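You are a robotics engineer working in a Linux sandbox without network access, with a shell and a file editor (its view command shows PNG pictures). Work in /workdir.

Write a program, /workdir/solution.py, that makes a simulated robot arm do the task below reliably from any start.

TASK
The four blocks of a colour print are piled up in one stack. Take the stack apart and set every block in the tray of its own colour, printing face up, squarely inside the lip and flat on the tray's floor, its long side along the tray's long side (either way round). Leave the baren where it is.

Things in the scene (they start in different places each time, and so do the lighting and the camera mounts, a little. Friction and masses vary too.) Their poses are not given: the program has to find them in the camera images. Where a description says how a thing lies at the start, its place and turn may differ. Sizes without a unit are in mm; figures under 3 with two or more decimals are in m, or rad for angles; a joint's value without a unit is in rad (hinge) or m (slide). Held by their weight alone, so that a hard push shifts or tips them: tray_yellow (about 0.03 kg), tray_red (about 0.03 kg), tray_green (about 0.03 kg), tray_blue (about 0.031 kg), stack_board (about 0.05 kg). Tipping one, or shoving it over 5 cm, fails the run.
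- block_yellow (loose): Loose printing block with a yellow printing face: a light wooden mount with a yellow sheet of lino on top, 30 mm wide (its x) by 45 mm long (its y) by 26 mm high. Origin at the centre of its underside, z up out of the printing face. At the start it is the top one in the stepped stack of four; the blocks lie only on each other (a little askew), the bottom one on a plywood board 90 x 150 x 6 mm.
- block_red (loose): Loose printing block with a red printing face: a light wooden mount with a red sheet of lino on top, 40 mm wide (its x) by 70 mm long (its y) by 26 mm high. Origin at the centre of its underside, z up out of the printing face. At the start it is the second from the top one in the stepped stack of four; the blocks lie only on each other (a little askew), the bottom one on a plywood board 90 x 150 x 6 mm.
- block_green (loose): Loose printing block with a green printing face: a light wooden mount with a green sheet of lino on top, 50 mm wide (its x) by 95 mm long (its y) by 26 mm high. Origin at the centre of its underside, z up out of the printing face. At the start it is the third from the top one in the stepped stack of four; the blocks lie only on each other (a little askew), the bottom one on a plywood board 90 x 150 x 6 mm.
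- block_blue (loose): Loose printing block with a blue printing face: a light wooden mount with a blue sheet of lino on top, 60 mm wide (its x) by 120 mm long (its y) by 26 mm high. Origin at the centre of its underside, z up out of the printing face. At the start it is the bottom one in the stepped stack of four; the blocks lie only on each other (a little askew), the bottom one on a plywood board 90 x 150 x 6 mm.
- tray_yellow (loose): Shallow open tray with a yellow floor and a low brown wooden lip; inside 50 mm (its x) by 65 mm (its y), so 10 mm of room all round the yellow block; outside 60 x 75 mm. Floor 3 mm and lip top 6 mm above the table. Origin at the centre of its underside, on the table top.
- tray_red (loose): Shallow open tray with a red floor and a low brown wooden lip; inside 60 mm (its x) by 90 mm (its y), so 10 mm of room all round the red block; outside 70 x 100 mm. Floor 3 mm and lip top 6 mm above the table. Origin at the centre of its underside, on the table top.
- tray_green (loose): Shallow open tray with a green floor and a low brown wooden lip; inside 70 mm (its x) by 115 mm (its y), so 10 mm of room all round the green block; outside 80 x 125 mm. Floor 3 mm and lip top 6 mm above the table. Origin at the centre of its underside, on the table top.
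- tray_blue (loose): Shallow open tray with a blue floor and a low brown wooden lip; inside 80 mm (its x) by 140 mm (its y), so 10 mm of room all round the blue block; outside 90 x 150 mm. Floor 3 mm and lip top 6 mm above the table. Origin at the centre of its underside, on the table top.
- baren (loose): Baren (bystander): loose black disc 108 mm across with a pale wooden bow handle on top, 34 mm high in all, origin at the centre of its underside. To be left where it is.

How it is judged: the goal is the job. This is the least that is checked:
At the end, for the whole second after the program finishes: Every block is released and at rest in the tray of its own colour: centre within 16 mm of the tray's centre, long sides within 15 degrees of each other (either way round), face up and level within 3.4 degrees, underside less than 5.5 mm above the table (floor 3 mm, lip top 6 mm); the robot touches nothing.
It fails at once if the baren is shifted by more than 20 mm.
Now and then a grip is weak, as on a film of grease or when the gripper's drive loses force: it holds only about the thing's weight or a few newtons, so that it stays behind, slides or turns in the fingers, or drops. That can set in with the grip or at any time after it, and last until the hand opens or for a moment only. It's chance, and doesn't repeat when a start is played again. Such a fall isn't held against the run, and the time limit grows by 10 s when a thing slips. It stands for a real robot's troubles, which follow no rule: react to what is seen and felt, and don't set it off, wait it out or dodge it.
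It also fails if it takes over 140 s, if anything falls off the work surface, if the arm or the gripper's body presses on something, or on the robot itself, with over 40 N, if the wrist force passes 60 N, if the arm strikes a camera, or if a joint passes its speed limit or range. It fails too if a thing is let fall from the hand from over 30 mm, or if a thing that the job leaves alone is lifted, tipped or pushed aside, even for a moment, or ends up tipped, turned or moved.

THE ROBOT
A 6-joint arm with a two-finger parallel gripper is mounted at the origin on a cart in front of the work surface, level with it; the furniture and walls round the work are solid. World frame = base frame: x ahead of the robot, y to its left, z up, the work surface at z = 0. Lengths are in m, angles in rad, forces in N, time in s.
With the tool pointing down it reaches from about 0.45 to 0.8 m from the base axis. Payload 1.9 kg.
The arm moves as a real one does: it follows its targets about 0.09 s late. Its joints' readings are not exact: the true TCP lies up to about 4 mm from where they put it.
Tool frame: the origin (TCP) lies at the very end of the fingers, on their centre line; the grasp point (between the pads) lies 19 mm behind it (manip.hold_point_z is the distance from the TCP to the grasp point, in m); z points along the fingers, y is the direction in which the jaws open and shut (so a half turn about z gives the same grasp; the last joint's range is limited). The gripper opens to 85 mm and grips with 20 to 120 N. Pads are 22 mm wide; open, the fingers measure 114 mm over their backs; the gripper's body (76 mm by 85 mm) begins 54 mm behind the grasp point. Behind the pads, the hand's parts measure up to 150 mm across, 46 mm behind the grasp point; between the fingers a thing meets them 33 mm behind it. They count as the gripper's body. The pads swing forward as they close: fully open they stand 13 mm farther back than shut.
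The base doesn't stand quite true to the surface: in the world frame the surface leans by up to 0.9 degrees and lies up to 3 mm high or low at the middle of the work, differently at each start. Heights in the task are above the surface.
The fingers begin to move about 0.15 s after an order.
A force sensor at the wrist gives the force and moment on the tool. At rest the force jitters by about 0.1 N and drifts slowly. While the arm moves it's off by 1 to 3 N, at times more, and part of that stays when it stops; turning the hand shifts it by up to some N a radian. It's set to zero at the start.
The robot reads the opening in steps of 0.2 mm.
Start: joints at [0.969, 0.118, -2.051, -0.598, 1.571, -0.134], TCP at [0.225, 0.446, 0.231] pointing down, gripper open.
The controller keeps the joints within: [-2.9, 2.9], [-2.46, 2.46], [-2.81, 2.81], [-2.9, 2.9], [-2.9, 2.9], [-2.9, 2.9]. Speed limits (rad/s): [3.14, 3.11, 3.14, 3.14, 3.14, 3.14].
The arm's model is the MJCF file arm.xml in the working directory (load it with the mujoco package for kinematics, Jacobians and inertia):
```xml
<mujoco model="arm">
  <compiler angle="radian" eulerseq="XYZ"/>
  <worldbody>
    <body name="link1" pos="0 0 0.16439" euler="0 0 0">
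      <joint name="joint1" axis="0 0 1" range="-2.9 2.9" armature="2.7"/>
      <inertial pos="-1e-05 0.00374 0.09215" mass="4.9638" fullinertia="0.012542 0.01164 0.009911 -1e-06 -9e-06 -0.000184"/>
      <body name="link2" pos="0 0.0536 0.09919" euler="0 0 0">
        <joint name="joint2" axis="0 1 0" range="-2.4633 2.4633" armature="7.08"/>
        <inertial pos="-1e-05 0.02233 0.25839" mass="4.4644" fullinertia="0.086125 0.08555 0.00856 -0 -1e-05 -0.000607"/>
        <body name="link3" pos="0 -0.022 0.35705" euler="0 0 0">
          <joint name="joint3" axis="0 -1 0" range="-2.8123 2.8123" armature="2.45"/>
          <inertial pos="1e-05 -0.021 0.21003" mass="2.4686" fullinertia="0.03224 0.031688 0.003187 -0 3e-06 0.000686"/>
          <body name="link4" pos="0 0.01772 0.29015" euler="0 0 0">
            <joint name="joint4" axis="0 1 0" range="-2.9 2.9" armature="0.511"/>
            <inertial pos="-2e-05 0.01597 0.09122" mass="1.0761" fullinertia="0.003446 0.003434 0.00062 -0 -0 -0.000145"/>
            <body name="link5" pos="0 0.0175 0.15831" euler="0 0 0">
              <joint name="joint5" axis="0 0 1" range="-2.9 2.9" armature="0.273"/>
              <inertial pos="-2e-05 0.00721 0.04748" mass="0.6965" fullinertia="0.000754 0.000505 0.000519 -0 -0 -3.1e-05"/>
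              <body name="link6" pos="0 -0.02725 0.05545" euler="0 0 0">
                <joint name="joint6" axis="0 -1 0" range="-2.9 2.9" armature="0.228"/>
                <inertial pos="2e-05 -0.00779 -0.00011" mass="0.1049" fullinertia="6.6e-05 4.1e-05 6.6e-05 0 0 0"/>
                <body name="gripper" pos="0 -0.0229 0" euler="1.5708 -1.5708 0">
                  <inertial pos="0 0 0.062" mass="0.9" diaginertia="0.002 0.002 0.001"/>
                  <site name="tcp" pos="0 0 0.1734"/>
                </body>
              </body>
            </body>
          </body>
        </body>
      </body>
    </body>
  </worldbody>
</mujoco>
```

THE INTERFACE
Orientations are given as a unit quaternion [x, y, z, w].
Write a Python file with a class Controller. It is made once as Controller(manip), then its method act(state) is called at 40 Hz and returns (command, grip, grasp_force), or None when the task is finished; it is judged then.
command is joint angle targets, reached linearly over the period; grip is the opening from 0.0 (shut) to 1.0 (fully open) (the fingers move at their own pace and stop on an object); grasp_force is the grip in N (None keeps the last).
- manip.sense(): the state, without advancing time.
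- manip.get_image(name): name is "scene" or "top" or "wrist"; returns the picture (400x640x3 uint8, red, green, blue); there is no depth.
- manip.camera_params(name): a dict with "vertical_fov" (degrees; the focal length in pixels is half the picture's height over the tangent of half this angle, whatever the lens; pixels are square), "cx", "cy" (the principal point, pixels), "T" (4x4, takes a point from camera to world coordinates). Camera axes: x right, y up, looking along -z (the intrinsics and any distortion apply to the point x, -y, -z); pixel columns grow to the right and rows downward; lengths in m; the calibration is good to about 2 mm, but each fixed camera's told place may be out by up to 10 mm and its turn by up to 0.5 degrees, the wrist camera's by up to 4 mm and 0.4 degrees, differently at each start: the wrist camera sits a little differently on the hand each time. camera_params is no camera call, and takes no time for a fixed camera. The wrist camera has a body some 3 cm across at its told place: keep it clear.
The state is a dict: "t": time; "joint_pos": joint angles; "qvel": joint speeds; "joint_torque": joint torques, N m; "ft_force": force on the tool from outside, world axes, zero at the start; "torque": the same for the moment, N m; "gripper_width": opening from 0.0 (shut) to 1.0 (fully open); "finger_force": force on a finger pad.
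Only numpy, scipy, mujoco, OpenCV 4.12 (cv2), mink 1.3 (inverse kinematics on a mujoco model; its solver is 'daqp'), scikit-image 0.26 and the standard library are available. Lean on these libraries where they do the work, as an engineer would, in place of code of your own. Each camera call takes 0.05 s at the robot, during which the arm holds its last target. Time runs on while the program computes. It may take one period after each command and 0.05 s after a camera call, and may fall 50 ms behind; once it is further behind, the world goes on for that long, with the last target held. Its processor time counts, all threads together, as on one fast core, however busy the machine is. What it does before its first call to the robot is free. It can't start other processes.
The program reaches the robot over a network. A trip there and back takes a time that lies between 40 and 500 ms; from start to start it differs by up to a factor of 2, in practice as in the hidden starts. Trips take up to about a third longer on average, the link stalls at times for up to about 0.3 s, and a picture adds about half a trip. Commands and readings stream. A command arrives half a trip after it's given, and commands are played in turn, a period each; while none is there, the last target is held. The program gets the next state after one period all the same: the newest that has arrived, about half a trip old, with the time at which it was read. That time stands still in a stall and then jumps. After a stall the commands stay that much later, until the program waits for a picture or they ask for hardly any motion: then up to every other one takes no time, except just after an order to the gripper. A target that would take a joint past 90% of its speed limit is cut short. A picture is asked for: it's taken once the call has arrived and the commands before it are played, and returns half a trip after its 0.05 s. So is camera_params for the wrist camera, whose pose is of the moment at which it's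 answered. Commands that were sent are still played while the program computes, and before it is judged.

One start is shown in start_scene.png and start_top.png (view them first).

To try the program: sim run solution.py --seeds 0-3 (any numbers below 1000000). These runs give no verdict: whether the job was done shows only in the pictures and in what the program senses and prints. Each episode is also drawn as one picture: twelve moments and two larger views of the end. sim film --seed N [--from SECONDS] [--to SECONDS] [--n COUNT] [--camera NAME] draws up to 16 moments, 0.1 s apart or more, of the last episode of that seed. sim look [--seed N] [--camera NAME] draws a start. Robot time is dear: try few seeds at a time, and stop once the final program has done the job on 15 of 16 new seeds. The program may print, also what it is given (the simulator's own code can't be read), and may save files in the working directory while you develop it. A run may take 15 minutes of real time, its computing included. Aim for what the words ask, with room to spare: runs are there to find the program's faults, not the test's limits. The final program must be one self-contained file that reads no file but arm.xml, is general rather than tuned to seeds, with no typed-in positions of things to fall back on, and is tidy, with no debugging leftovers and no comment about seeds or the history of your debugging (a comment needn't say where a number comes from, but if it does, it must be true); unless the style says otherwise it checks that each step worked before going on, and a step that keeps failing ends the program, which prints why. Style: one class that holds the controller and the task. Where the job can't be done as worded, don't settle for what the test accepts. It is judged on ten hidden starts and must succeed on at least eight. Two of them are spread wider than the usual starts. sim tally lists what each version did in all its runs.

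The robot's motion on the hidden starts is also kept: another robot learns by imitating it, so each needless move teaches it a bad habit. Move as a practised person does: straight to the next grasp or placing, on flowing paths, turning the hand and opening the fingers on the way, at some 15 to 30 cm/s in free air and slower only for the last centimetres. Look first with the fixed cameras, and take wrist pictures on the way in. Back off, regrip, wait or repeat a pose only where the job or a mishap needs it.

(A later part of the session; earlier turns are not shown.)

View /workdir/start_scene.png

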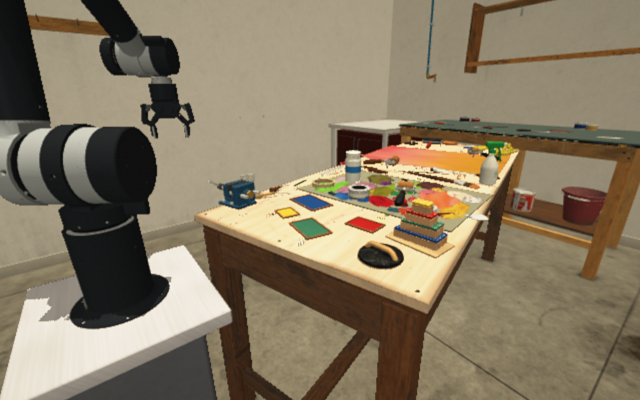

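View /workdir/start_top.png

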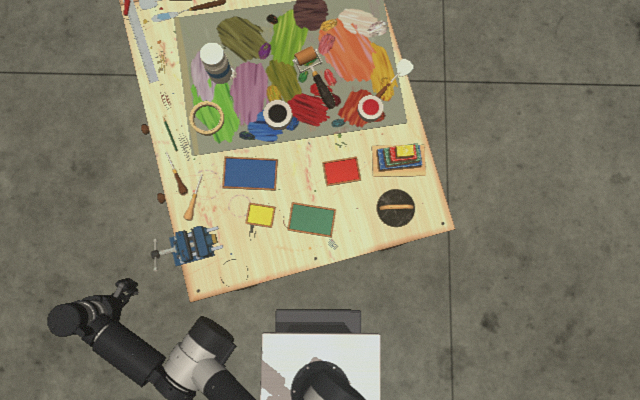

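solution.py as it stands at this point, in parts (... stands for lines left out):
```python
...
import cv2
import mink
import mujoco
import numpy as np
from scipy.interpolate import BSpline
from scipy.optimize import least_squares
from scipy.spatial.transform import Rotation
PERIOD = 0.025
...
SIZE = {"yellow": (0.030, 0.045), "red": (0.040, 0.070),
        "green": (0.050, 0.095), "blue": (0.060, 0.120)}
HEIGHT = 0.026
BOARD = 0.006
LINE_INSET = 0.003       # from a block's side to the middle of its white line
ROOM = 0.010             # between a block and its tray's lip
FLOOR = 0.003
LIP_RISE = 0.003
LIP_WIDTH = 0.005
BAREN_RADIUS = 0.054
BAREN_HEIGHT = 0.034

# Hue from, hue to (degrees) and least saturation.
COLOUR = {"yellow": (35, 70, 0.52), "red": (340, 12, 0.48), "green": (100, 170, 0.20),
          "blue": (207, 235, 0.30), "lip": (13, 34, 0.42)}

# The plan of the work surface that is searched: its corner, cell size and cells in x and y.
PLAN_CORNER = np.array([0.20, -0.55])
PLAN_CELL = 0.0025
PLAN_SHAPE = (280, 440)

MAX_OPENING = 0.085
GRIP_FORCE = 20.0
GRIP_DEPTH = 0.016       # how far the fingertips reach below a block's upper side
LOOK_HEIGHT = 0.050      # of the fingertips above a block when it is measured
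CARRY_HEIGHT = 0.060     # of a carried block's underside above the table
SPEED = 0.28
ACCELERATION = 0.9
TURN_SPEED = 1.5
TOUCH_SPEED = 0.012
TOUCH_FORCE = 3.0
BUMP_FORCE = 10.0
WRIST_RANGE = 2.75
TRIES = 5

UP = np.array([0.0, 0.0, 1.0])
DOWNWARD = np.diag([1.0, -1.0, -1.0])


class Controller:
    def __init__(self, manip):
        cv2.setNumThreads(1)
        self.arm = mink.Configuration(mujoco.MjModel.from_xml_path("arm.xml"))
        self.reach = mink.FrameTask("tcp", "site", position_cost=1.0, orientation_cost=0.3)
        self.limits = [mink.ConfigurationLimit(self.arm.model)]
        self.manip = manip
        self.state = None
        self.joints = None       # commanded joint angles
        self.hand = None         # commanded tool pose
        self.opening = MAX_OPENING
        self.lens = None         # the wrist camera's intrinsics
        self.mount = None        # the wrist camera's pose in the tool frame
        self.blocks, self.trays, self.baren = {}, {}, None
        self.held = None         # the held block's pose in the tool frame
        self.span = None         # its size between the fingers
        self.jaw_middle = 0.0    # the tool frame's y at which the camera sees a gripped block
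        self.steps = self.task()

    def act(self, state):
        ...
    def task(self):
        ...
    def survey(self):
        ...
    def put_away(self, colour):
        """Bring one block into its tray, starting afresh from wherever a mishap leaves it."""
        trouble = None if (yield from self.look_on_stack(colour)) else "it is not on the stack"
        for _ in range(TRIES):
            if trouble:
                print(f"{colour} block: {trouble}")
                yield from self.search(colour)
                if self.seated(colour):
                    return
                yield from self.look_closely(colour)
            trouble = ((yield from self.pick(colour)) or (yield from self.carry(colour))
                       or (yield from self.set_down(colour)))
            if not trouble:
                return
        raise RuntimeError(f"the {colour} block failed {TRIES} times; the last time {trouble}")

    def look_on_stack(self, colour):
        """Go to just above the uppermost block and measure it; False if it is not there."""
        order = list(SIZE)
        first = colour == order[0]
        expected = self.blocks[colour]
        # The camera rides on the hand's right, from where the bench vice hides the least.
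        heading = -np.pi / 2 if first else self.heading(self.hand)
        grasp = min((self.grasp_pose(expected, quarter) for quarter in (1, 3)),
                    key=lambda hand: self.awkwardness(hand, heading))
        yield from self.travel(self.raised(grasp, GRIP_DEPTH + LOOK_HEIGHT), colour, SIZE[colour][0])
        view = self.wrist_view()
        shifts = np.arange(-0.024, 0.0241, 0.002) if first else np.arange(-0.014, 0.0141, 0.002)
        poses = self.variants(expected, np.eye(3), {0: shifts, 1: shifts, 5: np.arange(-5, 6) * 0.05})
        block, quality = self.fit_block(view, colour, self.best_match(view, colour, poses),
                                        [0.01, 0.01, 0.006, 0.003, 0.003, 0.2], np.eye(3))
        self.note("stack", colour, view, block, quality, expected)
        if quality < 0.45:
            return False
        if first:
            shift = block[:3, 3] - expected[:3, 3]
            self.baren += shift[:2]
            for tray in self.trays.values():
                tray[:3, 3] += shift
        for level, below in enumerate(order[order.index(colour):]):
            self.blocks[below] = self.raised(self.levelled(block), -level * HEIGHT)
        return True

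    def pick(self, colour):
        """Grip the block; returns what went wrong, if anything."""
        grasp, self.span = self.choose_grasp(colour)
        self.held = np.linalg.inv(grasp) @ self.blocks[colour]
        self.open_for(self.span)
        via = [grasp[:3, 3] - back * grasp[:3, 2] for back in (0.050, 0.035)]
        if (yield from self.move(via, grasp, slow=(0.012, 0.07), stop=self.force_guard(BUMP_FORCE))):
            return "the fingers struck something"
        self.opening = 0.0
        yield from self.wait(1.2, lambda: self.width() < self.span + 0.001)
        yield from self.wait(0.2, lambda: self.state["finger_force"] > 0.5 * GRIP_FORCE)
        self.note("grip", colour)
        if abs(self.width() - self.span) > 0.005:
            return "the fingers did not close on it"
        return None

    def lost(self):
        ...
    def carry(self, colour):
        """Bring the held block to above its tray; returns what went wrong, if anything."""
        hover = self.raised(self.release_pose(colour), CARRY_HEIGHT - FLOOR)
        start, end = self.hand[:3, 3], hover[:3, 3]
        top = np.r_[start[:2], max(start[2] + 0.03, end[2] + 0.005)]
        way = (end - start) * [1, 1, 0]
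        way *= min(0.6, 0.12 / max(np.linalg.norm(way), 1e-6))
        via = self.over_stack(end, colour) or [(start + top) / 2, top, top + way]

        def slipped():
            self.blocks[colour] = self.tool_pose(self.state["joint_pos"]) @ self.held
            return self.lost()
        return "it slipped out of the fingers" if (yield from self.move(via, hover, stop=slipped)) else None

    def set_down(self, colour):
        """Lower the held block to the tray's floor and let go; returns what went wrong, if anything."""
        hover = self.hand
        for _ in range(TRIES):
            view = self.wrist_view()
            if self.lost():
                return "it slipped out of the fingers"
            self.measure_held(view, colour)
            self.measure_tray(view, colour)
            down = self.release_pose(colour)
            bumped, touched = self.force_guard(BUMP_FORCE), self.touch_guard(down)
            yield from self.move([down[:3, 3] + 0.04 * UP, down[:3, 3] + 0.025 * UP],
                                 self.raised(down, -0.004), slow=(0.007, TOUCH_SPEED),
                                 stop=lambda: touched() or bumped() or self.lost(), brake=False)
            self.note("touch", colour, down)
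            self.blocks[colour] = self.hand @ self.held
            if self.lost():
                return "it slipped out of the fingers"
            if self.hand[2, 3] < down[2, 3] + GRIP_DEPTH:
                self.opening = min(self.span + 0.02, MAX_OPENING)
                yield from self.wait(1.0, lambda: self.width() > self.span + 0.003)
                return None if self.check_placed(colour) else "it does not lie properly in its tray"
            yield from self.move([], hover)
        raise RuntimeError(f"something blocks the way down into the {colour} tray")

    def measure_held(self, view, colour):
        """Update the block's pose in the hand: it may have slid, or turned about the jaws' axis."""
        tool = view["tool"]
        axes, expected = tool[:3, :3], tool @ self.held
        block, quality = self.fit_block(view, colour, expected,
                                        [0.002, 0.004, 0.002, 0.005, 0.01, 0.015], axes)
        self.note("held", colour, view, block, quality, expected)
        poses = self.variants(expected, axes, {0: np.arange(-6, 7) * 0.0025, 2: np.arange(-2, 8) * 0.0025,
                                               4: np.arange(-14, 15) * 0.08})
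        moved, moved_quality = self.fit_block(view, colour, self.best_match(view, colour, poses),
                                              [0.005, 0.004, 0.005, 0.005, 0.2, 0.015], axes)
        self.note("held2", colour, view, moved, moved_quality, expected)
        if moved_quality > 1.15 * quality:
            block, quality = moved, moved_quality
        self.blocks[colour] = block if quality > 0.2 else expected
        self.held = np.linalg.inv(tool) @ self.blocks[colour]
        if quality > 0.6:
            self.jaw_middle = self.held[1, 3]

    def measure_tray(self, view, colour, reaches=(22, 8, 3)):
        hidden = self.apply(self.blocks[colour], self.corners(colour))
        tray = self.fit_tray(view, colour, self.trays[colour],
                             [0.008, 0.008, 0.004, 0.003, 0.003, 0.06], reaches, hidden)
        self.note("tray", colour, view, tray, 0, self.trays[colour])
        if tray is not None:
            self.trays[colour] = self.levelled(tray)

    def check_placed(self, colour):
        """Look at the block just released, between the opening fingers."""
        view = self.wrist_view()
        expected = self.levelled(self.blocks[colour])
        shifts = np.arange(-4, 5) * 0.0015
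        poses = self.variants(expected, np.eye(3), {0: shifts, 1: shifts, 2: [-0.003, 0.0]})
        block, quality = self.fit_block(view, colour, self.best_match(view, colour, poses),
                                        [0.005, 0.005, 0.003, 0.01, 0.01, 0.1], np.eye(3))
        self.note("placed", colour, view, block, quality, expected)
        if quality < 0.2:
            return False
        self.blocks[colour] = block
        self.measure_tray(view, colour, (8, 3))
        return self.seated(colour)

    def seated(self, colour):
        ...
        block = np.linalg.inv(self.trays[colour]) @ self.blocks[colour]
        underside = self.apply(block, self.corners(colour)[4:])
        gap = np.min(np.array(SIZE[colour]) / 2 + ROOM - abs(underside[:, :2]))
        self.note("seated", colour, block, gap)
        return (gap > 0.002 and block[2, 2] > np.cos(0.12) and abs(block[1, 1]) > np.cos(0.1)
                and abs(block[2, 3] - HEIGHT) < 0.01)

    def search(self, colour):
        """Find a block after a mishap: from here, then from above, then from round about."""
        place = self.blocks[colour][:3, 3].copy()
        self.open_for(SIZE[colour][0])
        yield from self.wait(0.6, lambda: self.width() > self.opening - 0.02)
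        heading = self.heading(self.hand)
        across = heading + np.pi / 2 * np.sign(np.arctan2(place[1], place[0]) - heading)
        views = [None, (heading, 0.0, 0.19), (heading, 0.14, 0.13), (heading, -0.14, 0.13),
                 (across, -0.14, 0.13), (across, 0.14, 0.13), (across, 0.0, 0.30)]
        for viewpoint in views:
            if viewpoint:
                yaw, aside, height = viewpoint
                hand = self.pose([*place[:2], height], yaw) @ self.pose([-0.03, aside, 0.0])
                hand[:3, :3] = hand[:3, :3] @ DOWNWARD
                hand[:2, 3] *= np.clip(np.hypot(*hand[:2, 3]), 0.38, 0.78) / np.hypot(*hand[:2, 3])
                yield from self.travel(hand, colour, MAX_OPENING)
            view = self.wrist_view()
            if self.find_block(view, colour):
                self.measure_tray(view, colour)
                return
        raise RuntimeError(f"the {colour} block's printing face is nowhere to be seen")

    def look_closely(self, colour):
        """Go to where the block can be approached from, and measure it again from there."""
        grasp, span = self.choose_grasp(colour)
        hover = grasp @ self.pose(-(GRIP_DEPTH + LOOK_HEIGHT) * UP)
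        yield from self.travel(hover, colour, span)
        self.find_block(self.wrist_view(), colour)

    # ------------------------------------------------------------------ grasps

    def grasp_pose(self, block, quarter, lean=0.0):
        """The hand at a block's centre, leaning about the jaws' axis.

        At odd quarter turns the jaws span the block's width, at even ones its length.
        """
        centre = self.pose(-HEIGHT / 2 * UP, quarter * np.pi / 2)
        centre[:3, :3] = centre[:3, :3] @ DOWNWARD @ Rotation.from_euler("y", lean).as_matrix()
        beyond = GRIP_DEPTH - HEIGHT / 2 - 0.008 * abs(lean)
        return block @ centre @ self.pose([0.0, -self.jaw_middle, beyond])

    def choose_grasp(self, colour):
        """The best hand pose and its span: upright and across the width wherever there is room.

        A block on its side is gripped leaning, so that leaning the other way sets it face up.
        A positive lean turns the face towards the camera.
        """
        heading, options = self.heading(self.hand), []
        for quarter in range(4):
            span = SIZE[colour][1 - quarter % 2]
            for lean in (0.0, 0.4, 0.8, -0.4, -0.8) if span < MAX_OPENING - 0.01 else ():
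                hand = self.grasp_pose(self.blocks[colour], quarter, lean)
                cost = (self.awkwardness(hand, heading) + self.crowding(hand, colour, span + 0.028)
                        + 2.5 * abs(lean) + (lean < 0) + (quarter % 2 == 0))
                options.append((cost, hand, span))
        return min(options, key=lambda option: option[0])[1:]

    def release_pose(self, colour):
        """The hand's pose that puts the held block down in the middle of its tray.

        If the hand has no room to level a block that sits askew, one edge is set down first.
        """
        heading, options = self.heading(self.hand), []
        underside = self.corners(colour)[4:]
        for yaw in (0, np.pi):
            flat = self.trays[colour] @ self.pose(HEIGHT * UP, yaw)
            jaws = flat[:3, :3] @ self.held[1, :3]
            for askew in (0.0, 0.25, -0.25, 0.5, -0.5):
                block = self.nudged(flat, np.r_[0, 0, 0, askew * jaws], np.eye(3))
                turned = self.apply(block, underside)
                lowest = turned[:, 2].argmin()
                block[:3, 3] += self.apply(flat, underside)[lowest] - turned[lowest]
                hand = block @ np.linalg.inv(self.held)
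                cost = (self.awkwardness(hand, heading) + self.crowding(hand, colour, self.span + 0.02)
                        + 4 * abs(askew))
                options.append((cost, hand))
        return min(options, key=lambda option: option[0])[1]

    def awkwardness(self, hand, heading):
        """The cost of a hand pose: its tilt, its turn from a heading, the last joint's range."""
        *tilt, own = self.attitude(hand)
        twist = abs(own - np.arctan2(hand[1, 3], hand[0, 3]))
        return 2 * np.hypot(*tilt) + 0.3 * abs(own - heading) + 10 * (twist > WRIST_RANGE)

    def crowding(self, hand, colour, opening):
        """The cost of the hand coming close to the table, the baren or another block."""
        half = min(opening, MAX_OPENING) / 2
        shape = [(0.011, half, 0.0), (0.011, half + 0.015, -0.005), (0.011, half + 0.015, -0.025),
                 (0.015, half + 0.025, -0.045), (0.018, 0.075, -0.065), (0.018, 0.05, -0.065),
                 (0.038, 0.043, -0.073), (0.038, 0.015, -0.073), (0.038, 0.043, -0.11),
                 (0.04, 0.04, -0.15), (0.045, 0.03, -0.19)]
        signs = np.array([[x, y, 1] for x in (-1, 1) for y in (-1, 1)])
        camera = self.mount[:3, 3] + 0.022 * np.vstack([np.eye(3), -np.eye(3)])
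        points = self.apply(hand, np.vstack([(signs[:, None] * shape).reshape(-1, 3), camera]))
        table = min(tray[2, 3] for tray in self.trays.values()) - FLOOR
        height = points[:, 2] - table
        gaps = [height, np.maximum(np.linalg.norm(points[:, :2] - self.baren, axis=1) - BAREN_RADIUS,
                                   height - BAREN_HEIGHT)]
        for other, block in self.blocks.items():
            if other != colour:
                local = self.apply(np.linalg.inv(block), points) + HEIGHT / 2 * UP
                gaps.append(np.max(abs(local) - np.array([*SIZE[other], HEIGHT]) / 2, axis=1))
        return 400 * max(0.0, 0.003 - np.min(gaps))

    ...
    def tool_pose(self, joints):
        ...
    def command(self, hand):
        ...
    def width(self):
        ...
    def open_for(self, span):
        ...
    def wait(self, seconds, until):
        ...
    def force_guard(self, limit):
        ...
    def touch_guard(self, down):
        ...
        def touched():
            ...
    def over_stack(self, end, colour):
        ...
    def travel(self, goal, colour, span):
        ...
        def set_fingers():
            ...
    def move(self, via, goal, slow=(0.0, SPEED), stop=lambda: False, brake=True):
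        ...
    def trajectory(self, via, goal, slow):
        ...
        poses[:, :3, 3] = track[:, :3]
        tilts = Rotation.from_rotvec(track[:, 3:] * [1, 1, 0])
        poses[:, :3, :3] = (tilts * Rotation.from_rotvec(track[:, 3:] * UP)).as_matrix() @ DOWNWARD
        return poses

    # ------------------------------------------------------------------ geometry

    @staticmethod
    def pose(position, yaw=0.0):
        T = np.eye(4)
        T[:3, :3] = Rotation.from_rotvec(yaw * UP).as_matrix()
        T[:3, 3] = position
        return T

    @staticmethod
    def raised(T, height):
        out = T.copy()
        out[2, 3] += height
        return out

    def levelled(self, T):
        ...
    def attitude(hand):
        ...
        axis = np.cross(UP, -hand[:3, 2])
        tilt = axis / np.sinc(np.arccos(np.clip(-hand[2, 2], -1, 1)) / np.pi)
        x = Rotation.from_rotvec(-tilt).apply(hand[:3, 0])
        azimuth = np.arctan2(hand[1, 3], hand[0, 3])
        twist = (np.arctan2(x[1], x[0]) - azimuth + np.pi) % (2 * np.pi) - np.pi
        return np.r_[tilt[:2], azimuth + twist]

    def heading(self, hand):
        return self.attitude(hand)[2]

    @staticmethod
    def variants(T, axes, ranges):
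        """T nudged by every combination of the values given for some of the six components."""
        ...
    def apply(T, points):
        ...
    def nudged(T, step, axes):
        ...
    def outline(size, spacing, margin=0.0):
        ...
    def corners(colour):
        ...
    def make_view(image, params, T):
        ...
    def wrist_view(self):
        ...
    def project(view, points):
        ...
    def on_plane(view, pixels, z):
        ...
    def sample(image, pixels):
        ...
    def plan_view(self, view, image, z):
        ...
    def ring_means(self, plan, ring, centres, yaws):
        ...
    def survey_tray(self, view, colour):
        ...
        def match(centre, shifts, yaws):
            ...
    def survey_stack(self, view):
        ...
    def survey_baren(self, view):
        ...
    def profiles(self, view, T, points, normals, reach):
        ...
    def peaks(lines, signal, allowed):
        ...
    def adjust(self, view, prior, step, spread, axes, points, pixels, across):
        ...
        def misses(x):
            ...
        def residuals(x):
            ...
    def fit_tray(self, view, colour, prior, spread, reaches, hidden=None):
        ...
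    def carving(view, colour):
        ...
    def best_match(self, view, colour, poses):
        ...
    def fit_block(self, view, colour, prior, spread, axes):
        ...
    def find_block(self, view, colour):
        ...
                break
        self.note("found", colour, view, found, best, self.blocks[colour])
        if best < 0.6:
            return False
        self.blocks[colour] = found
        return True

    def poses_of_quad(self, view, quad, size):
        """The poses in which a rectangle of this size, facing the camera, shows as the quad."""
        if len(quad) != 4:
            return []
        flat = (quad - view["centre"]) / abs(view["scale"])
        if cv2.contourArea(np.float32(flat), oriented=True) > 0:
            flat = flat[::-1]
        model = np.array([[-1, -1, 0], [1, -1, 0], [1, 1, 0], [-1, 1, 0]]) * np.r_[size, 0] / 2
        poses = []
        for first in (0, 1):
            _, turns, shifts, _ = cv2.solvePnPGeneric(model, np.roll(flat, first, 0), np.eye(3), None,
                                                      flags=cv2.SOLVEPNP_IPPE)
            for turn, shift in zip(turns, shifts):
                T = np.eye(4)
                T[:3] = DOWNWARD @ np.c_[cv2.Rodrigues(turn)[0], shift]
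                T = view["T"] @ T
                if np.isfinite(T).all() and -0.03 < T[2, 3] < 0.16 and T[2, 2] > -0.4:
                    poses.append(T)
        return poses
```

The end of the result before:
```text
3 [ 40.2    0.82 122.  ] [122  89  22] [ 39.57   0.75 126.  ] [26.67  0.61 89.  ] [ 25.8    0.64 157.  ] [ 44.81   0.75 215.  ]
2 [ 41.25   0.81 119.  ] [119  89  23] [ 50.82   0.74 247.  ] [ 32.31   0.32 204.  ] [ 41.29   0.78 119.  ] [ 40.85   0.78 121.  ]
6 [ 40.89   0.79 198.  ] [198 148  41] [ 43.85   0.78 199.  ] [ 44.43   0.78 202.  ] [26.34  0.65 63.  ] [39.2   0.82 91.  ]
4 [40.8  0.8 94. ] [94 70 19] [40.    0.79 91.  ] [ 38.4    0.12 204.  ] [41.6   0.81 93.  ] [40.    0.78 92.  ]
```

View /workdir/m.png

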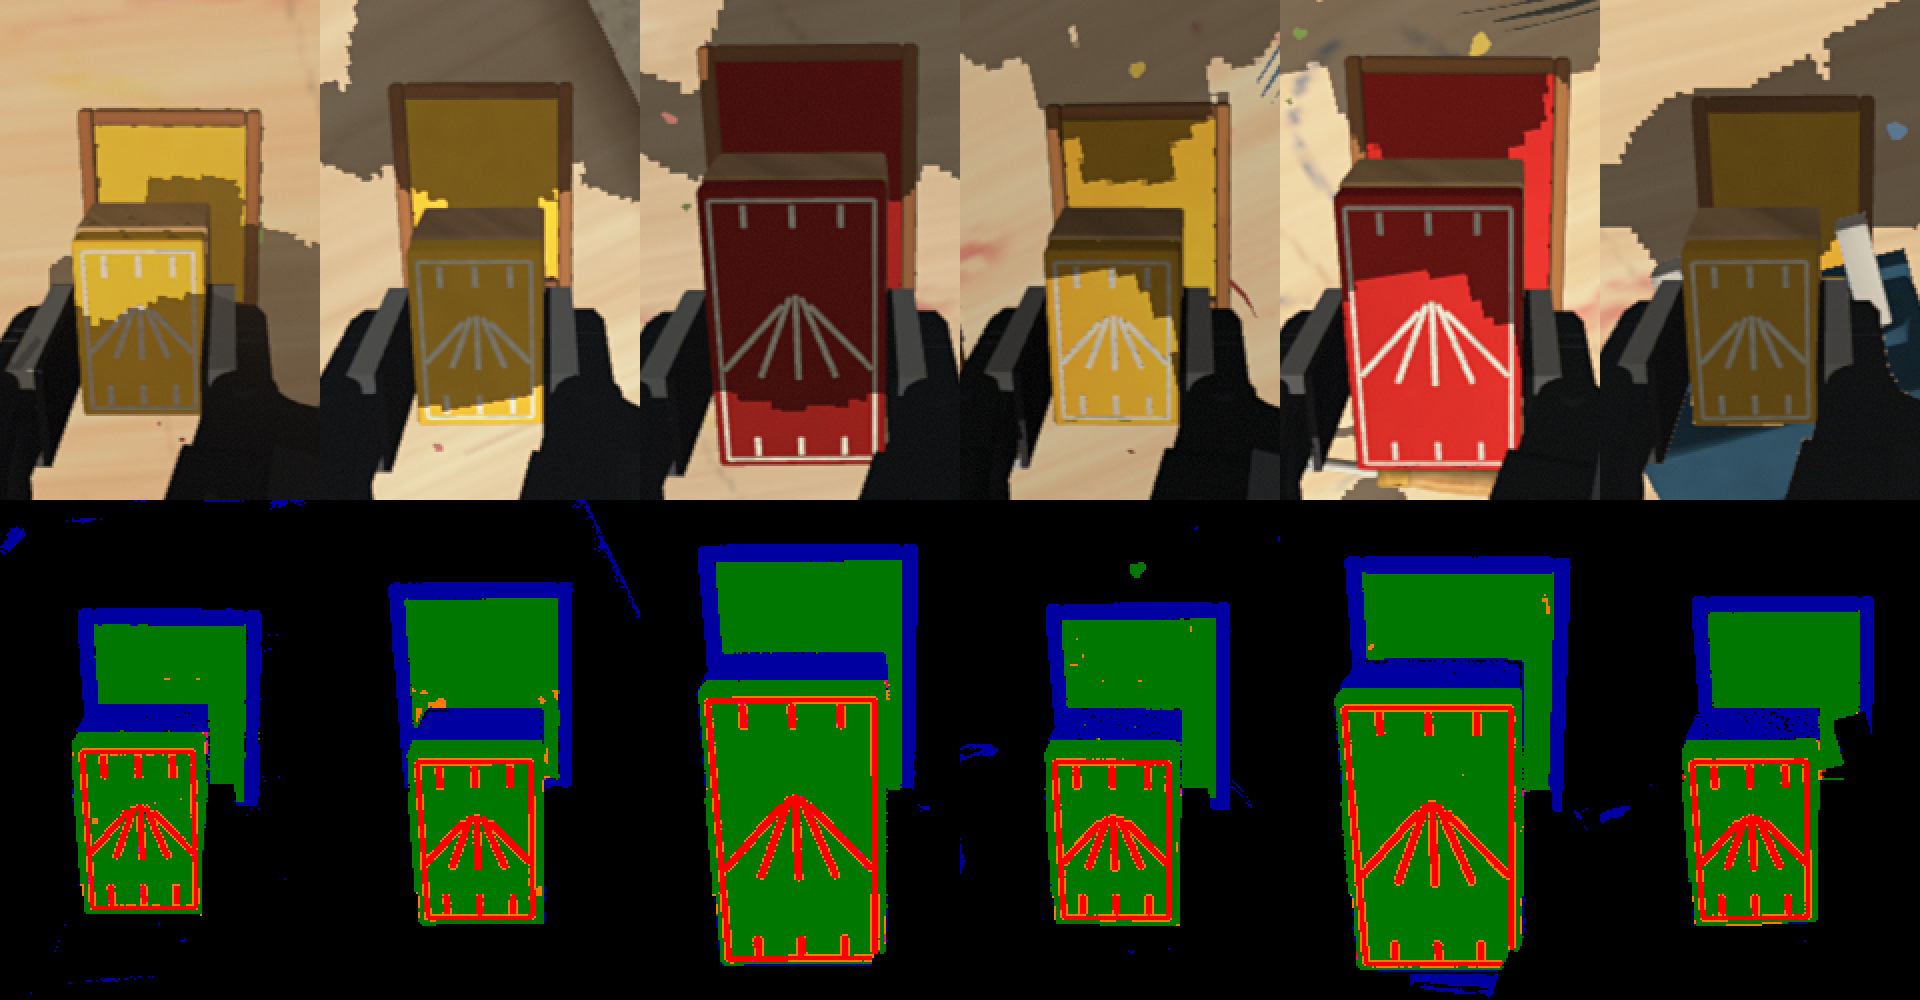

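```bash
cd /workdir; python - <<'E'
s=open('solution.py').read()
def cut(a,b,new):
    global s
    i=s.index(a); j=s.index(b,i) if b else len(s); s=s[:i]+new+s[j:]
def rep(a,b):
    global s
    assert a in s,a
    s=s.replace(a,b)
cut("    @staticmethod\n    def carving","    def poses_of_quad",'''    @staticmethod
    def carving(view, colour):
        """How white each pixel is against its surroundings, the carving, and the faces it is on."""
        key = colour + " carving"
        if key not in view:
            red, green, blue = cv2.split(view["rgb"])
            pale = cv2.min(cv2.min(red, green), blue)
            ridge = cv2.morphologyEx(pale, cv2.MORPH_TOPHAT, np.ones((7, 7)))
            face = cv2.morphologyEx(view[colour], cv2.MORPH_CLOSE, np.ones((7, 7)))
            view[key] = ridge, np.uint8((ridge > 0.2 * pale) & (ridge > 8) & (face > 0)), face
        return view[key]

    @staticmethod
    def facing(view, poses):
        """The cosine of the angle between a face's normal and its direction to the camera."""
        sight = view["T"][:3, 3] - poses[..., :3, 3]
        return np.sum(sight * poses[..., :3, 2], axis=-1) / np.linalg.norm(sight, axis=-1)

    def locate(self, view, colour, guesses, spread, axes, attempts=5):
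        """Fit the block from the most promising guesses; returns the best pose and its quality.

        A guess is promising if its white line lies on carving and the strip inside it does not.
        """
        guesses = guesses[self.facing(view, guesses) > LEAST_FACING]
        best = (None, 0.0)
        if not len(guesses):
            return best
        near = np.exp(-cv2.distanceTransform(1 - self.carving(view, colour)[1], cv2.DIST_L2, 3) / 2.5)
        size = np.array(SIZE[colour]) - 2 * LINE_INSET
        line = self.outline(size, size.sum() / 14)[0]
        inside = self.outline(size - [0.008, 0.018], size.sum() / 6)[0]
        world = np.vstack([line, inside]) @ guesses[:, :3, :3].transpose(0, 2, 1) + guesses[:, None, :3, 3]
        pixels = self.project(view, world)
        seen = self.sample(near, pixels)
        score = seen[:, :len(line)].mean(1) - 0.5 * seen[:, len(line):].mean(1)
        for _ in range(attempts):
            i = score.argmax()
            if score[i] < 0.05 or best[1] > SURE:
                break
            best = max(best, self.fit_block(view, colour, guesses[i], spread, axes), key=lambda fit: fit[1])
            score[abs(pixels - pixels[i]).max((1, 2)) < 5] = 0.0
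        return best

    def fit_block(self, view, colour, prior, spread, axes):
        """Fit the block's white line; returns the pose and the share of the line that agrees.

        Where the black hand or the picture's edge hides the line, it hardly counts.
        """
        ridge, carved, face = self.carving(view, colour)
        size = np.array(SIZE[colour]) - 2 * LINE_INSET
        points, normals = self.outline(size, 0.002, 0.002)
        T, step, spread = prior, np.zeros(6), np.array(spread)
        for reach in (6, 3, 2):
            lines, across = self.profiles(view, T, points, normals, reach)
            white = cv2.GaussianBlur(self.sample(ridge, lines), (7, 1), 1.5)
            pixels, seen = self.peaks(lines, white, self.sample(carved, lines) > 0.3)
            if seen.sum() < 12:
                return None, 0.0
            step, good = self.adjust(view, prior, step, spread, axes, points[seen],
                                     pixels[seen], across[seen])
            T = self.nudged(prior, step, axes)
        self.dbg2 = (points[seen], pixels[seen], good)
        sides = normals[seen][good]
        if (min(np.sum(sides[:, 0] > 0), np.sum(sides[:, 0] < 0), np.sum(sides[:, 1] != 0)) < 4
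                or self.facing(view, T) < LEAST_FACING):
            return None, 0.0
        hidden = ~seen & (self.sample(view["value"], lines).min(1) < BLACK)
        inside = self.project(view, self.apply(T, self.outline(size - 0.008, 0.002)[0]))[None]
        foreign = (self.sample(face, inside) < 0.5) & (self.sample(view["value"], inside) > BLACK)
        return T, good.sum() / (len(points) - 0.8 * hidden.sum()) * (1 - foreign.mean())

    def find_block(self, view, colour):
        """Look for the block's face anywhere in the picture, at any tilt; True if it is found."""
        _, carved, face = self.carving(view, colour)
        size = np.array(SIZE[colour])
        starts = [self.blocks[colour]]
        for mask, extent in ((carved, size - 2 * LINE_INSET), (face, size)):
            contours = cv2.findContours(cv2.dilate(mask, np.ones((3, 3))), cv2.RETR_EXTERNAL,
                                        cv2.CHAIN_APPROX_SIMPLE)[0]
            hulls = [hull for hull in map(cv2.convexHull, contours)
                     if len(hull) >= 4 and cv2.contourArea(hull) > 150]
            hulls.sort(key=lambda hull: -np.count_nonzero(
                cv2.fillConvexPoly(np.zeros_like(carved), hull, 1) & carved))
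            for hull in hulls[:2]:
                starts += self.poses_of_quad(view, cv2.approxPolyN(hull, 4).reshape(-1, 2), extent + 0.002)
                z = self.table() + HEIGHT + FLOOR / 2
                centre, _, turn = cv2.minAreaRect(np.float32(self.on_plane(view, hull[:, 0], z)[:, :2]))
                starts += [self.pose([*centre, z], np.radians(turn + quarter)) for quarter in (0, 90)]
        shifts = np.arange(-4, 5) * 0.002
        guesses = [self.variants(T, T[:3, :3], {0: shifts, 1: shifts, 5: [-0.07, 0.0, 0.07]}) for T in starts]
        block, quality = self.locate(view, colour, np.concatenate(guesses),
                                     [0.01, 0.01, 0.02, 0.2, 0.2, 0.2], np.eye(3), attempts=8)
        self.note("found", colour, view, block, quality, self.blocks[colour])
        if quality < LIKELY or not 0.005 < block[2, 3] - self.table() < 0.13:
            return False
        self.blocks[colour] = self.levelled(block) if block[2, 2] > np.cos(0.04) else block
        return True

''')
rep('''TRIES = 5
''','''TRIES = 5
''')
rep('''# The plan of''','''BLACK = 35               # the hand is darker than this
LEAST_FACING = 0.3       # a face seen more edge-on than this cosine cannot be measured
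LIKELY, SURE = 0.7, 0.88  # fits: the share of the white line that agrees

# The plan of''')
rep("WRIST_RANGE = 2.75","WRIST_RANGE = 2.85\nWRIST_RESERVE = 0.25     # kept in hand for the correction that follows a look")
cut("        block, quality = self.fit_block(view, colour, self.best_match(view, colour, poses),\n                                        [0.01, 0.01, 0.006","        if first:",
'''        block, quality = self.locate(view, colour, poses, [0.01, 0.01, 0.006, 0.003, 0.003, 0.2], np.eye(3))
        self.note("stack", colour, view, block, quality, expected)
        if quality < LIKELY:
            return False
''')
rep("key=lambda hand: self.awkwardness(hand, heading))","key=lambda hand: self.awkwardness(hand, heading, WRIST_RESERVE))")
cut("    def measure_held","    def measure_tray",'''    def measure_held(self, view, colour):
        """Update the block's pose in the hand: it may have slid, or turned about the jaws' axis."""
        tool = view["tool"]
        axes, expected = tool[:3, :3], tool @ self.held
        sideways = np.arange(-2, 3) * 0.002
        poses = self.variants(expected, axes, {0: sideways, 1: sideways, 2: sideways})
        block, quality = self.locate(view, colour, poses, [0.003, 0.003, 0.003, 0.005, 0.02, 0.015], axes, 1)
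        if quality < SURE:
            poses = self.variants(expected, axes, {0: np.arange(-6, 7) * 0.0025, 1: sideways,
                                                   2: np.arange(-1, 7) * 0.003, 4: np.arange(-9, 10) * 0.09})
            slid = self.locate(view, colour, poses, [0.005, 0.003, 0.005, 0.01, 0.2, 0.015], axes, 8)
            block, quality = max((block, quality), slid, key=lambda fit: fit[1])
        self.note("held", colour, view, block, quality, expected)
        self.blocks[colour] = block if quality > LIKELY else expected
        self.held = np.linalg.inv(tool) @ self.blocks[colour]
        if quality > SURE:
            self.jaw_middle = self.held[1, 3]

''')
cut("        block, quality = self.fit_block(view, colour, self.best_match(view, colour, poses),\n                                        [0.005, 0.005, 0.003","        self.measure_tray(view, colour, (8, 3))",
'''        block, quality = self.locate(view, colour, poses, [0.005, 0.005, 0.003, 0.01, 0.01, 0.1], np.eye(3))
        self.note("placed", colour, view, block, quality, expected)
        if quality < LIKELY:
            return False
        self.blocks[colour] = block
''')
cut("    def search(","    # ------------------------------------------------------------------ grasps",'''    def search(self, colour):
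        """Find a block after a mishap; unless it is seated, end ready to grip it."""
        place = self.blocks[colour][:2, 3].copy()
        self.open_for(SIZE[colour][0])
        yield from self.wait(0.6, lambda: self.width() > self.opening - 0.02)
        for viewpoint in [None, *self.viewpoints(place)]:
            if viewpoint is not None:
                yield from self.travel(viewpoint, colour, MAX_OPENING)
            view = self.wrist_view()
            if not self.find_block(view, colour):
                continue
            self.measure_tray(view, colour)
            if self.seated(colour):
                return
            yield from self.approach(colour, *self.choose_grasp(colour, WRIST_RESERVE))
            if self.find_block(self.wrist_view(), colour):
                return
        raise RuntimeError(f"the {colour} block's printing face is nowhere to be seen")

    def viewpoints(self, place):
        """Hand poses to search from: above the place, then aslant from four sides, then high up."""
        heading, neutral = self.heading(self.hand), self.neutral_heading(place)
        sides = neutral + np.array([-2.3, -0.8, 0.8, 2.3]) * (1 if heading < neutral else -1)
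        views = [(heading, 0.0, 0.17), *[(side, 0.55, 0.13) for side in sides], (sides[-1], 0.0, 0.32)]
        for yaw, slant, height in views:
            hand = self.pose([*place, height], yaw) @ self.pose([0.19 * slant - 0.02, 0.0, 0.0])
            hand[:3, :3] = hand[:3, :3] @ Rotation.from_euler("y", slant).as_matrix() @ DOWNWARD
            radius = np.hypot(*hand[:2, 3])
            hand[:2, 3] *= np.clip(radius, 0.42, 0.75) / radius
            yield hand

    def approach(self, colour, grasp, span):
        yield from self.travel(grasp @ self.pose(-(GRIP_DEPTH + LOOK_HEIGHT) * UP), colour, span)

''')
rep("                yield from self.look_closely(colour)\n","")
rep("yield from self.travel(self.raised(grasp, GRIP_DEPTH + LOOK_HEIGHT), colour, SIZE[colour][0])","yield from self.approach(colour, grasp, SIZE[colour][0])")
rep('''        self.open_for(self.span)
        via =''','''        if np.linalg.norm(self.attitude(grasp) - self.attitude(self.hand)) > 0.5:
            yield from self.approach(colour, grasp, self.span)
        self.open_for(self.span)
        via =''')
rep("def choose_grasp(self, colour):","def choose_grasp(self, colour, reserve=0.0):")
rep("def release_pose(self, colour):","def release_pose(self, colour, reserve=0.0):")
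rep("hover = self.raised(self.release_pose(colour), CARRY","hover = self.raised(self.release_pose(colour, WRIST_RESERVE), CARRY")
rep("cost = (self.awkwardness(hand, heading) + self.crowding(hand, colour, span + 0.028)\n","cost = (self.awkwardness(hand, heading, reserve) + self.crowding(hand, colour, span + 0.028)\n")
rep("cost = (self.awkwardness(hand, heading) + self.crowding(hand, colour, self.span + 0.02)\n                        + 4","cost = (self.awkwardness(hand, heading, reserve)\n                        + self.crowding(hand, colour, self.span + 0.02) + 4")
cut("    def awkwardness","    def crowding",'''    def awkwardness(self, hand, heading, reserve):
        """The cost of a hand pose: its tilt, its turn from a heading, the last joint's range."""
        *tilt, own = self.attitude(hand)
        beyond = abs(own - self.neutral_heading(hand[:2, 3])) > WRIST_RANGE - reserve
        return 2 * np.hypot(*tilt) + 0.3 * abs(own - heading) + 10 * beyond

    def table(self):
        return np.mean([tray[2, 3] for tray in self.trays.values()]) - FLOOR

''')
rep('''        table = min(tray[2, 3] for tray in self.trays.values()) - FLOOR
        height = points[:, 2] - table
''','''        height = points[:, 2] - self.table()
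''')
cut("    @staticmethod\n    def attitude","    def heading",'''    def neutral_heading(self, place):
        """The heading of the hand, pointing down over a place, with the last joint at zero."""
        return np.arctan2(place[1], place[0]) - np.arcsin(self.sidestep / np.hypot(*place))

    def attitude(self, hand):
        """The hand's tilt from straight down (a rotation vector's x and y) and its heading.

        The heading stays within half a turn of neutral, as the last joint does.
        """
        axis = np.cross(UP, -hand[:3, 2])
        tilt = axis / np.sinc(np.arccos(np.clip(-hand[2, 2], -1, 1)) / np.pi)
        x = Rotation.from_rotvec(-tilt).apply(hand[:3, 0])
        neutral = self.neutral_heading(hand[:2, 3])
        twist = (np.arctan2(x[1], x[0]) - neutral + np.pi) % (2 * np.pi) - np.pi
        return np.r_[tilt[:2], neutral + twist]

''')
rep('''        self.manip = manip
''','''        # How far the hand, pointing down, stands to the side of the arm's plane.
        self.sidestep = self.tool_pose([0.0, 0.0, 0.0, 0.0, np.pi / 2, 0.0])[1, 3]
        self.manip = manip
''')
rep("self.raised(down, -0.004), slow=(0.007, TOUCH_SPEED)","self.raised(down, -0.007), slow=(0.010, TOUCH_SPEED)")
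rep('''            return self.lost()
        return "it''','''            if self.lost():
                self.open_for(self.span)
            return self.lost()
        return "it''')
open('solution.py','w').write(s)
E
cat > syn.py <<'E'
import pickle,sys,glob,cv2,numpy as np,time
from solution import *
np.set_printoptions(precision=1,suppress=True,linewidth=200)
c=Controller(None); c.note=lambda *a: setattr(c,'q',a[4]); print(c.sidestep)
rng=np.random.default_rng(1)
COL={'yellow':(200,155,40),'red':(170,30,28),'green':(65,120,80),'blue':(45,85,145)}
def render(im,v,col,T,keep):
    big=cv2.resize(im,None,fx=3,fy=3); w,l=SIZE[col]; k=rng.uniform(.5,1.1)
    def poly(p,rgb): cv2.fillConvexPoly(big,np.int32((c.project(v,c.apply(T,np.array(p)))*3+1)*16),[float(x) for x in rgb],cv2.LINE_8,4)
    q=np.array([[-1,-1],[1,-1],[1,1],[-1,1]])*[w/2,l/2]; cam=c.apply(np.linalg.inv(T),v['T'][:3,3])
    for i in range(4):
        a,b=q[i],q[(i+1)%4]; n=np.r_[(a+b)/np.linalg.norm(a+b),0]
        if n@(cam-np.r_[a,0])>0:
            sh=.5+.5*max((T[:3,:3]@n)[2],0)
            poly([[*a,0],[*b,0],[*b,-.006],[*a,-.006]],np.array(COL[col])*sh); poly([[*a,-.026],[*b,-.026],[*b,-.006],[*a,-.006]],np.array([210,165,115])*sh)
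    if cam[2]>0:
        poly(np.c_[q,np.zeros(4)],np.array(COL[col])*k); f=q-np.sign(q)*.003
        segs=[(f[i],f[(i+1)%4]) for i in range(4)]+[(np.array([x*w/4,y*(l/2-.004)]),np.array([x*w/4,y*(l/2-.0095)])) for x in(-1,0,1) for y in(-1,1)]
        segs+=[(np.array([0,.002]),np.array([x*(w/2-.003),-.2*l-.002*(1-abs(x))])) for x in(-1,-.5,0,.5,1)]
        for a,b in segs:
            n=(b-a)[::-1]*[1,-1]; n=n/np.linalg.norm(n)*.0004
            poly(np.c_[[a+n,b+n,b-n,a-n],np.zeros(4)],np.array([205,200,190])*k)
    out=cv2.GaussianBlur(cv2.resize(big,(640,400),interpolation=cv2.INTER_AREA),(0,0),.5); out[keep]=im[keep]
    return (out+rng.normal(0,1,out.shape)).clip(0,255).astype(np.uint8)
bad=[]
def err(A,B):
    return np.linalg.norm(A[:3,3]-B[:3,3])*1e3, np.degrees(max(np.arccos(min(1,A[:3,2]@B[:3,2])),np.arccos(min(1,abs(A[:3,1]@B[:3,1])))))
for r in (2,3,4,5,6):
  N,L,lens=pickle.load(open(glob.glob(f'd/r{r}_*')[0],'rb'))
  bg=[n for n in N if n[0]=='stack'][-1][3]
  for what,col,t,im,T,tool,P,E,dbg in N:
    v=c.make_view(im,lens,T); v['tool']=tool
    if what=='held':
        c.held=np.linalg.inv(tool)@E; t0=time.time(); c.measure_held(v,col); print('real',r,col,round(c.q,2),(np.linalg.inv(E)@c.blocks[col])[:3,3]*1e3,np.round(err(c.blocks[col],E),1),round(time.time()-t0,2))
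        if r==3: continue
        keep=(v['value']<32); keep[:245]=False
        base=im.copy(); m=cv2.dilate(cv2.fillConvexPoly(np.zeros((400,640),np.uint8),cv2.convexHull(np.int32(c.project(v,c.apply(P,c.corners(col))))),1),np.ones((5,5)))>0
        base[m&~keep]=np.array(COL[col])*.7; res=[]
        for i in range(8):
            G=c.nudged(P,np.array([rng.uniform(-.008,.008),rng.uniform(-.001,.001),rng.uniform(0,.013),0,rng.uniform(-.6,.6)*(i%2),0]),tool[:3,:3])
            I=render(base,v,col,G,keep); u=c.make_view(I,lens,T); u['tool']=tool; c.held=np.linalg.inv(tool)@E; t0=time.time(); c.measure_held(u,col); e=err(c.blocks[col],G)
            if e[0]>2.5 or e[1]>3: print('   BAD held',col,round(c.q,2),np.round(e,1),np.round(err(G,P),1),c.facing(v,G).round(2)); bad.append(I)
for r in (2,4,5,6):
  N,L,lens=pickle.load(open(glob.glob(f'd/r{r}_*')[0],'rb'))
  for n in [n for n in N if n[0]=='held']:
    _,col0,t,im,T,tool,P,E,dbg=n; T=T.copy(); T[2,3]=.3; v=c.make_view(im,lens,T); c.trays={'a':c.pose([0,0,.003])}
    col=list(SIZE)[(list(SIZE).index(col0)+1)%4]; keep=v['value']<32; keep[:245]=False; ok=0
    for i in range(6):
        G=c.pose(c.on_plane(v,np.array([rng.uniform(150,480),rng.uniform(90,170)]),.028),rng.uniform(0,6.3))
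        if i%2: G=c.nudged(G,np.r_[0,0,.01,np.eye(3)[i//2%2]*rng.uniform(-.6,.6)],G[:3,:3])
        I=render(im,v,col,G,keep); c.blocks[col]=c.pose([0.5,0,.05]); t0=time.time(); f=c.find_block(c.make_view(I,lens,T),col); e=err(c.blocks[col],G)
        if not f or e[0]>6 or e[1]>6: print('   BAD free',col,f,round(c.q,2),np.round(e,1),c.facing(v,G).round(2),round(time.time()-t0,2)); bad.append(I)
I=bad[:12]
while len(I)%3 or not I: I.append(im*0)
cv2.imwrite('m.png',np.vstack([np.hstack(I[i:i+3]) for i in range(0,len(I),3)])[...,::-1])
E
python syn.py
```

View /workdir/m.png

```text
0.06682063693376487
real 2 yellow 0.98 [-0.8  0.5 -0.7] [1.1 0.5] 0.05
real 2 red 1.0 [-0.8 -1.1 -0.1] [1.3 0.5] 0.04
real 2 green 0.98 [-0.8 -0.8 -0.9] [1.5 0.6] 0.05
real 2 blue 0.94 [-0.8 -0.8 -0.3] [1.2 0.6] 0.06
real 3 yellow 1.0 [ 3.2 -0.3 -3.7] [4.8 2. ] 0.05
real 4 yellow 1.0 [-0.2 -0.1  0. ] [0.2 0.3] 0.05
real 4 red 0.99 [-0.  -0.6 -0.3] [0.7 0.4] 0.04
real 4 green 0.97 [-0.   1.7 -0.3] [1.8 0.5] 0.05
real 4 blue 0.92 [-0.   1.4  0. ] [1.4 0.5] 0.04
real 5 yellow 1.0 [0.5 0.6 0.2] [0.8 0.3] 0.05
   BAD held yellow 0.97 [2.7 3.2] [11.8  9.1] 0.91
real 5 red 0.98 [ 0.  -1.2 -0.9] [1.5 0.2] 0.05
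real 5 green 0.93 [-0.   0.3  0.1] [0.3 0.1] 0.03
real 5 blue 0.92 [-0.  -0.8  0.1] [0.9 0. ] 0.03
real 6 yellow 1.0 [-0.1  0.4 -0.3] [0.5 0.7] 0.05
real 6 red 1.0 [0.1 0.4 0.1] [0.4 0. ] 0.05
real 6 green 0.97 [-0.   1.2 -0.6] [1.3 0.5] 0.05
real 6 blue 0.93 [ 0.   0.8 -0.2] [0.8 0.5] 0.04
   BAD free yellow True 0.97 [79.6 56.2] 0.84 0.09
   BAD free yellow True 0.95 [114.1  57.8] 0.87 0.11
   BAD free yellow True 0.98 [ 1.3 20.8] 0.98 0.15
```

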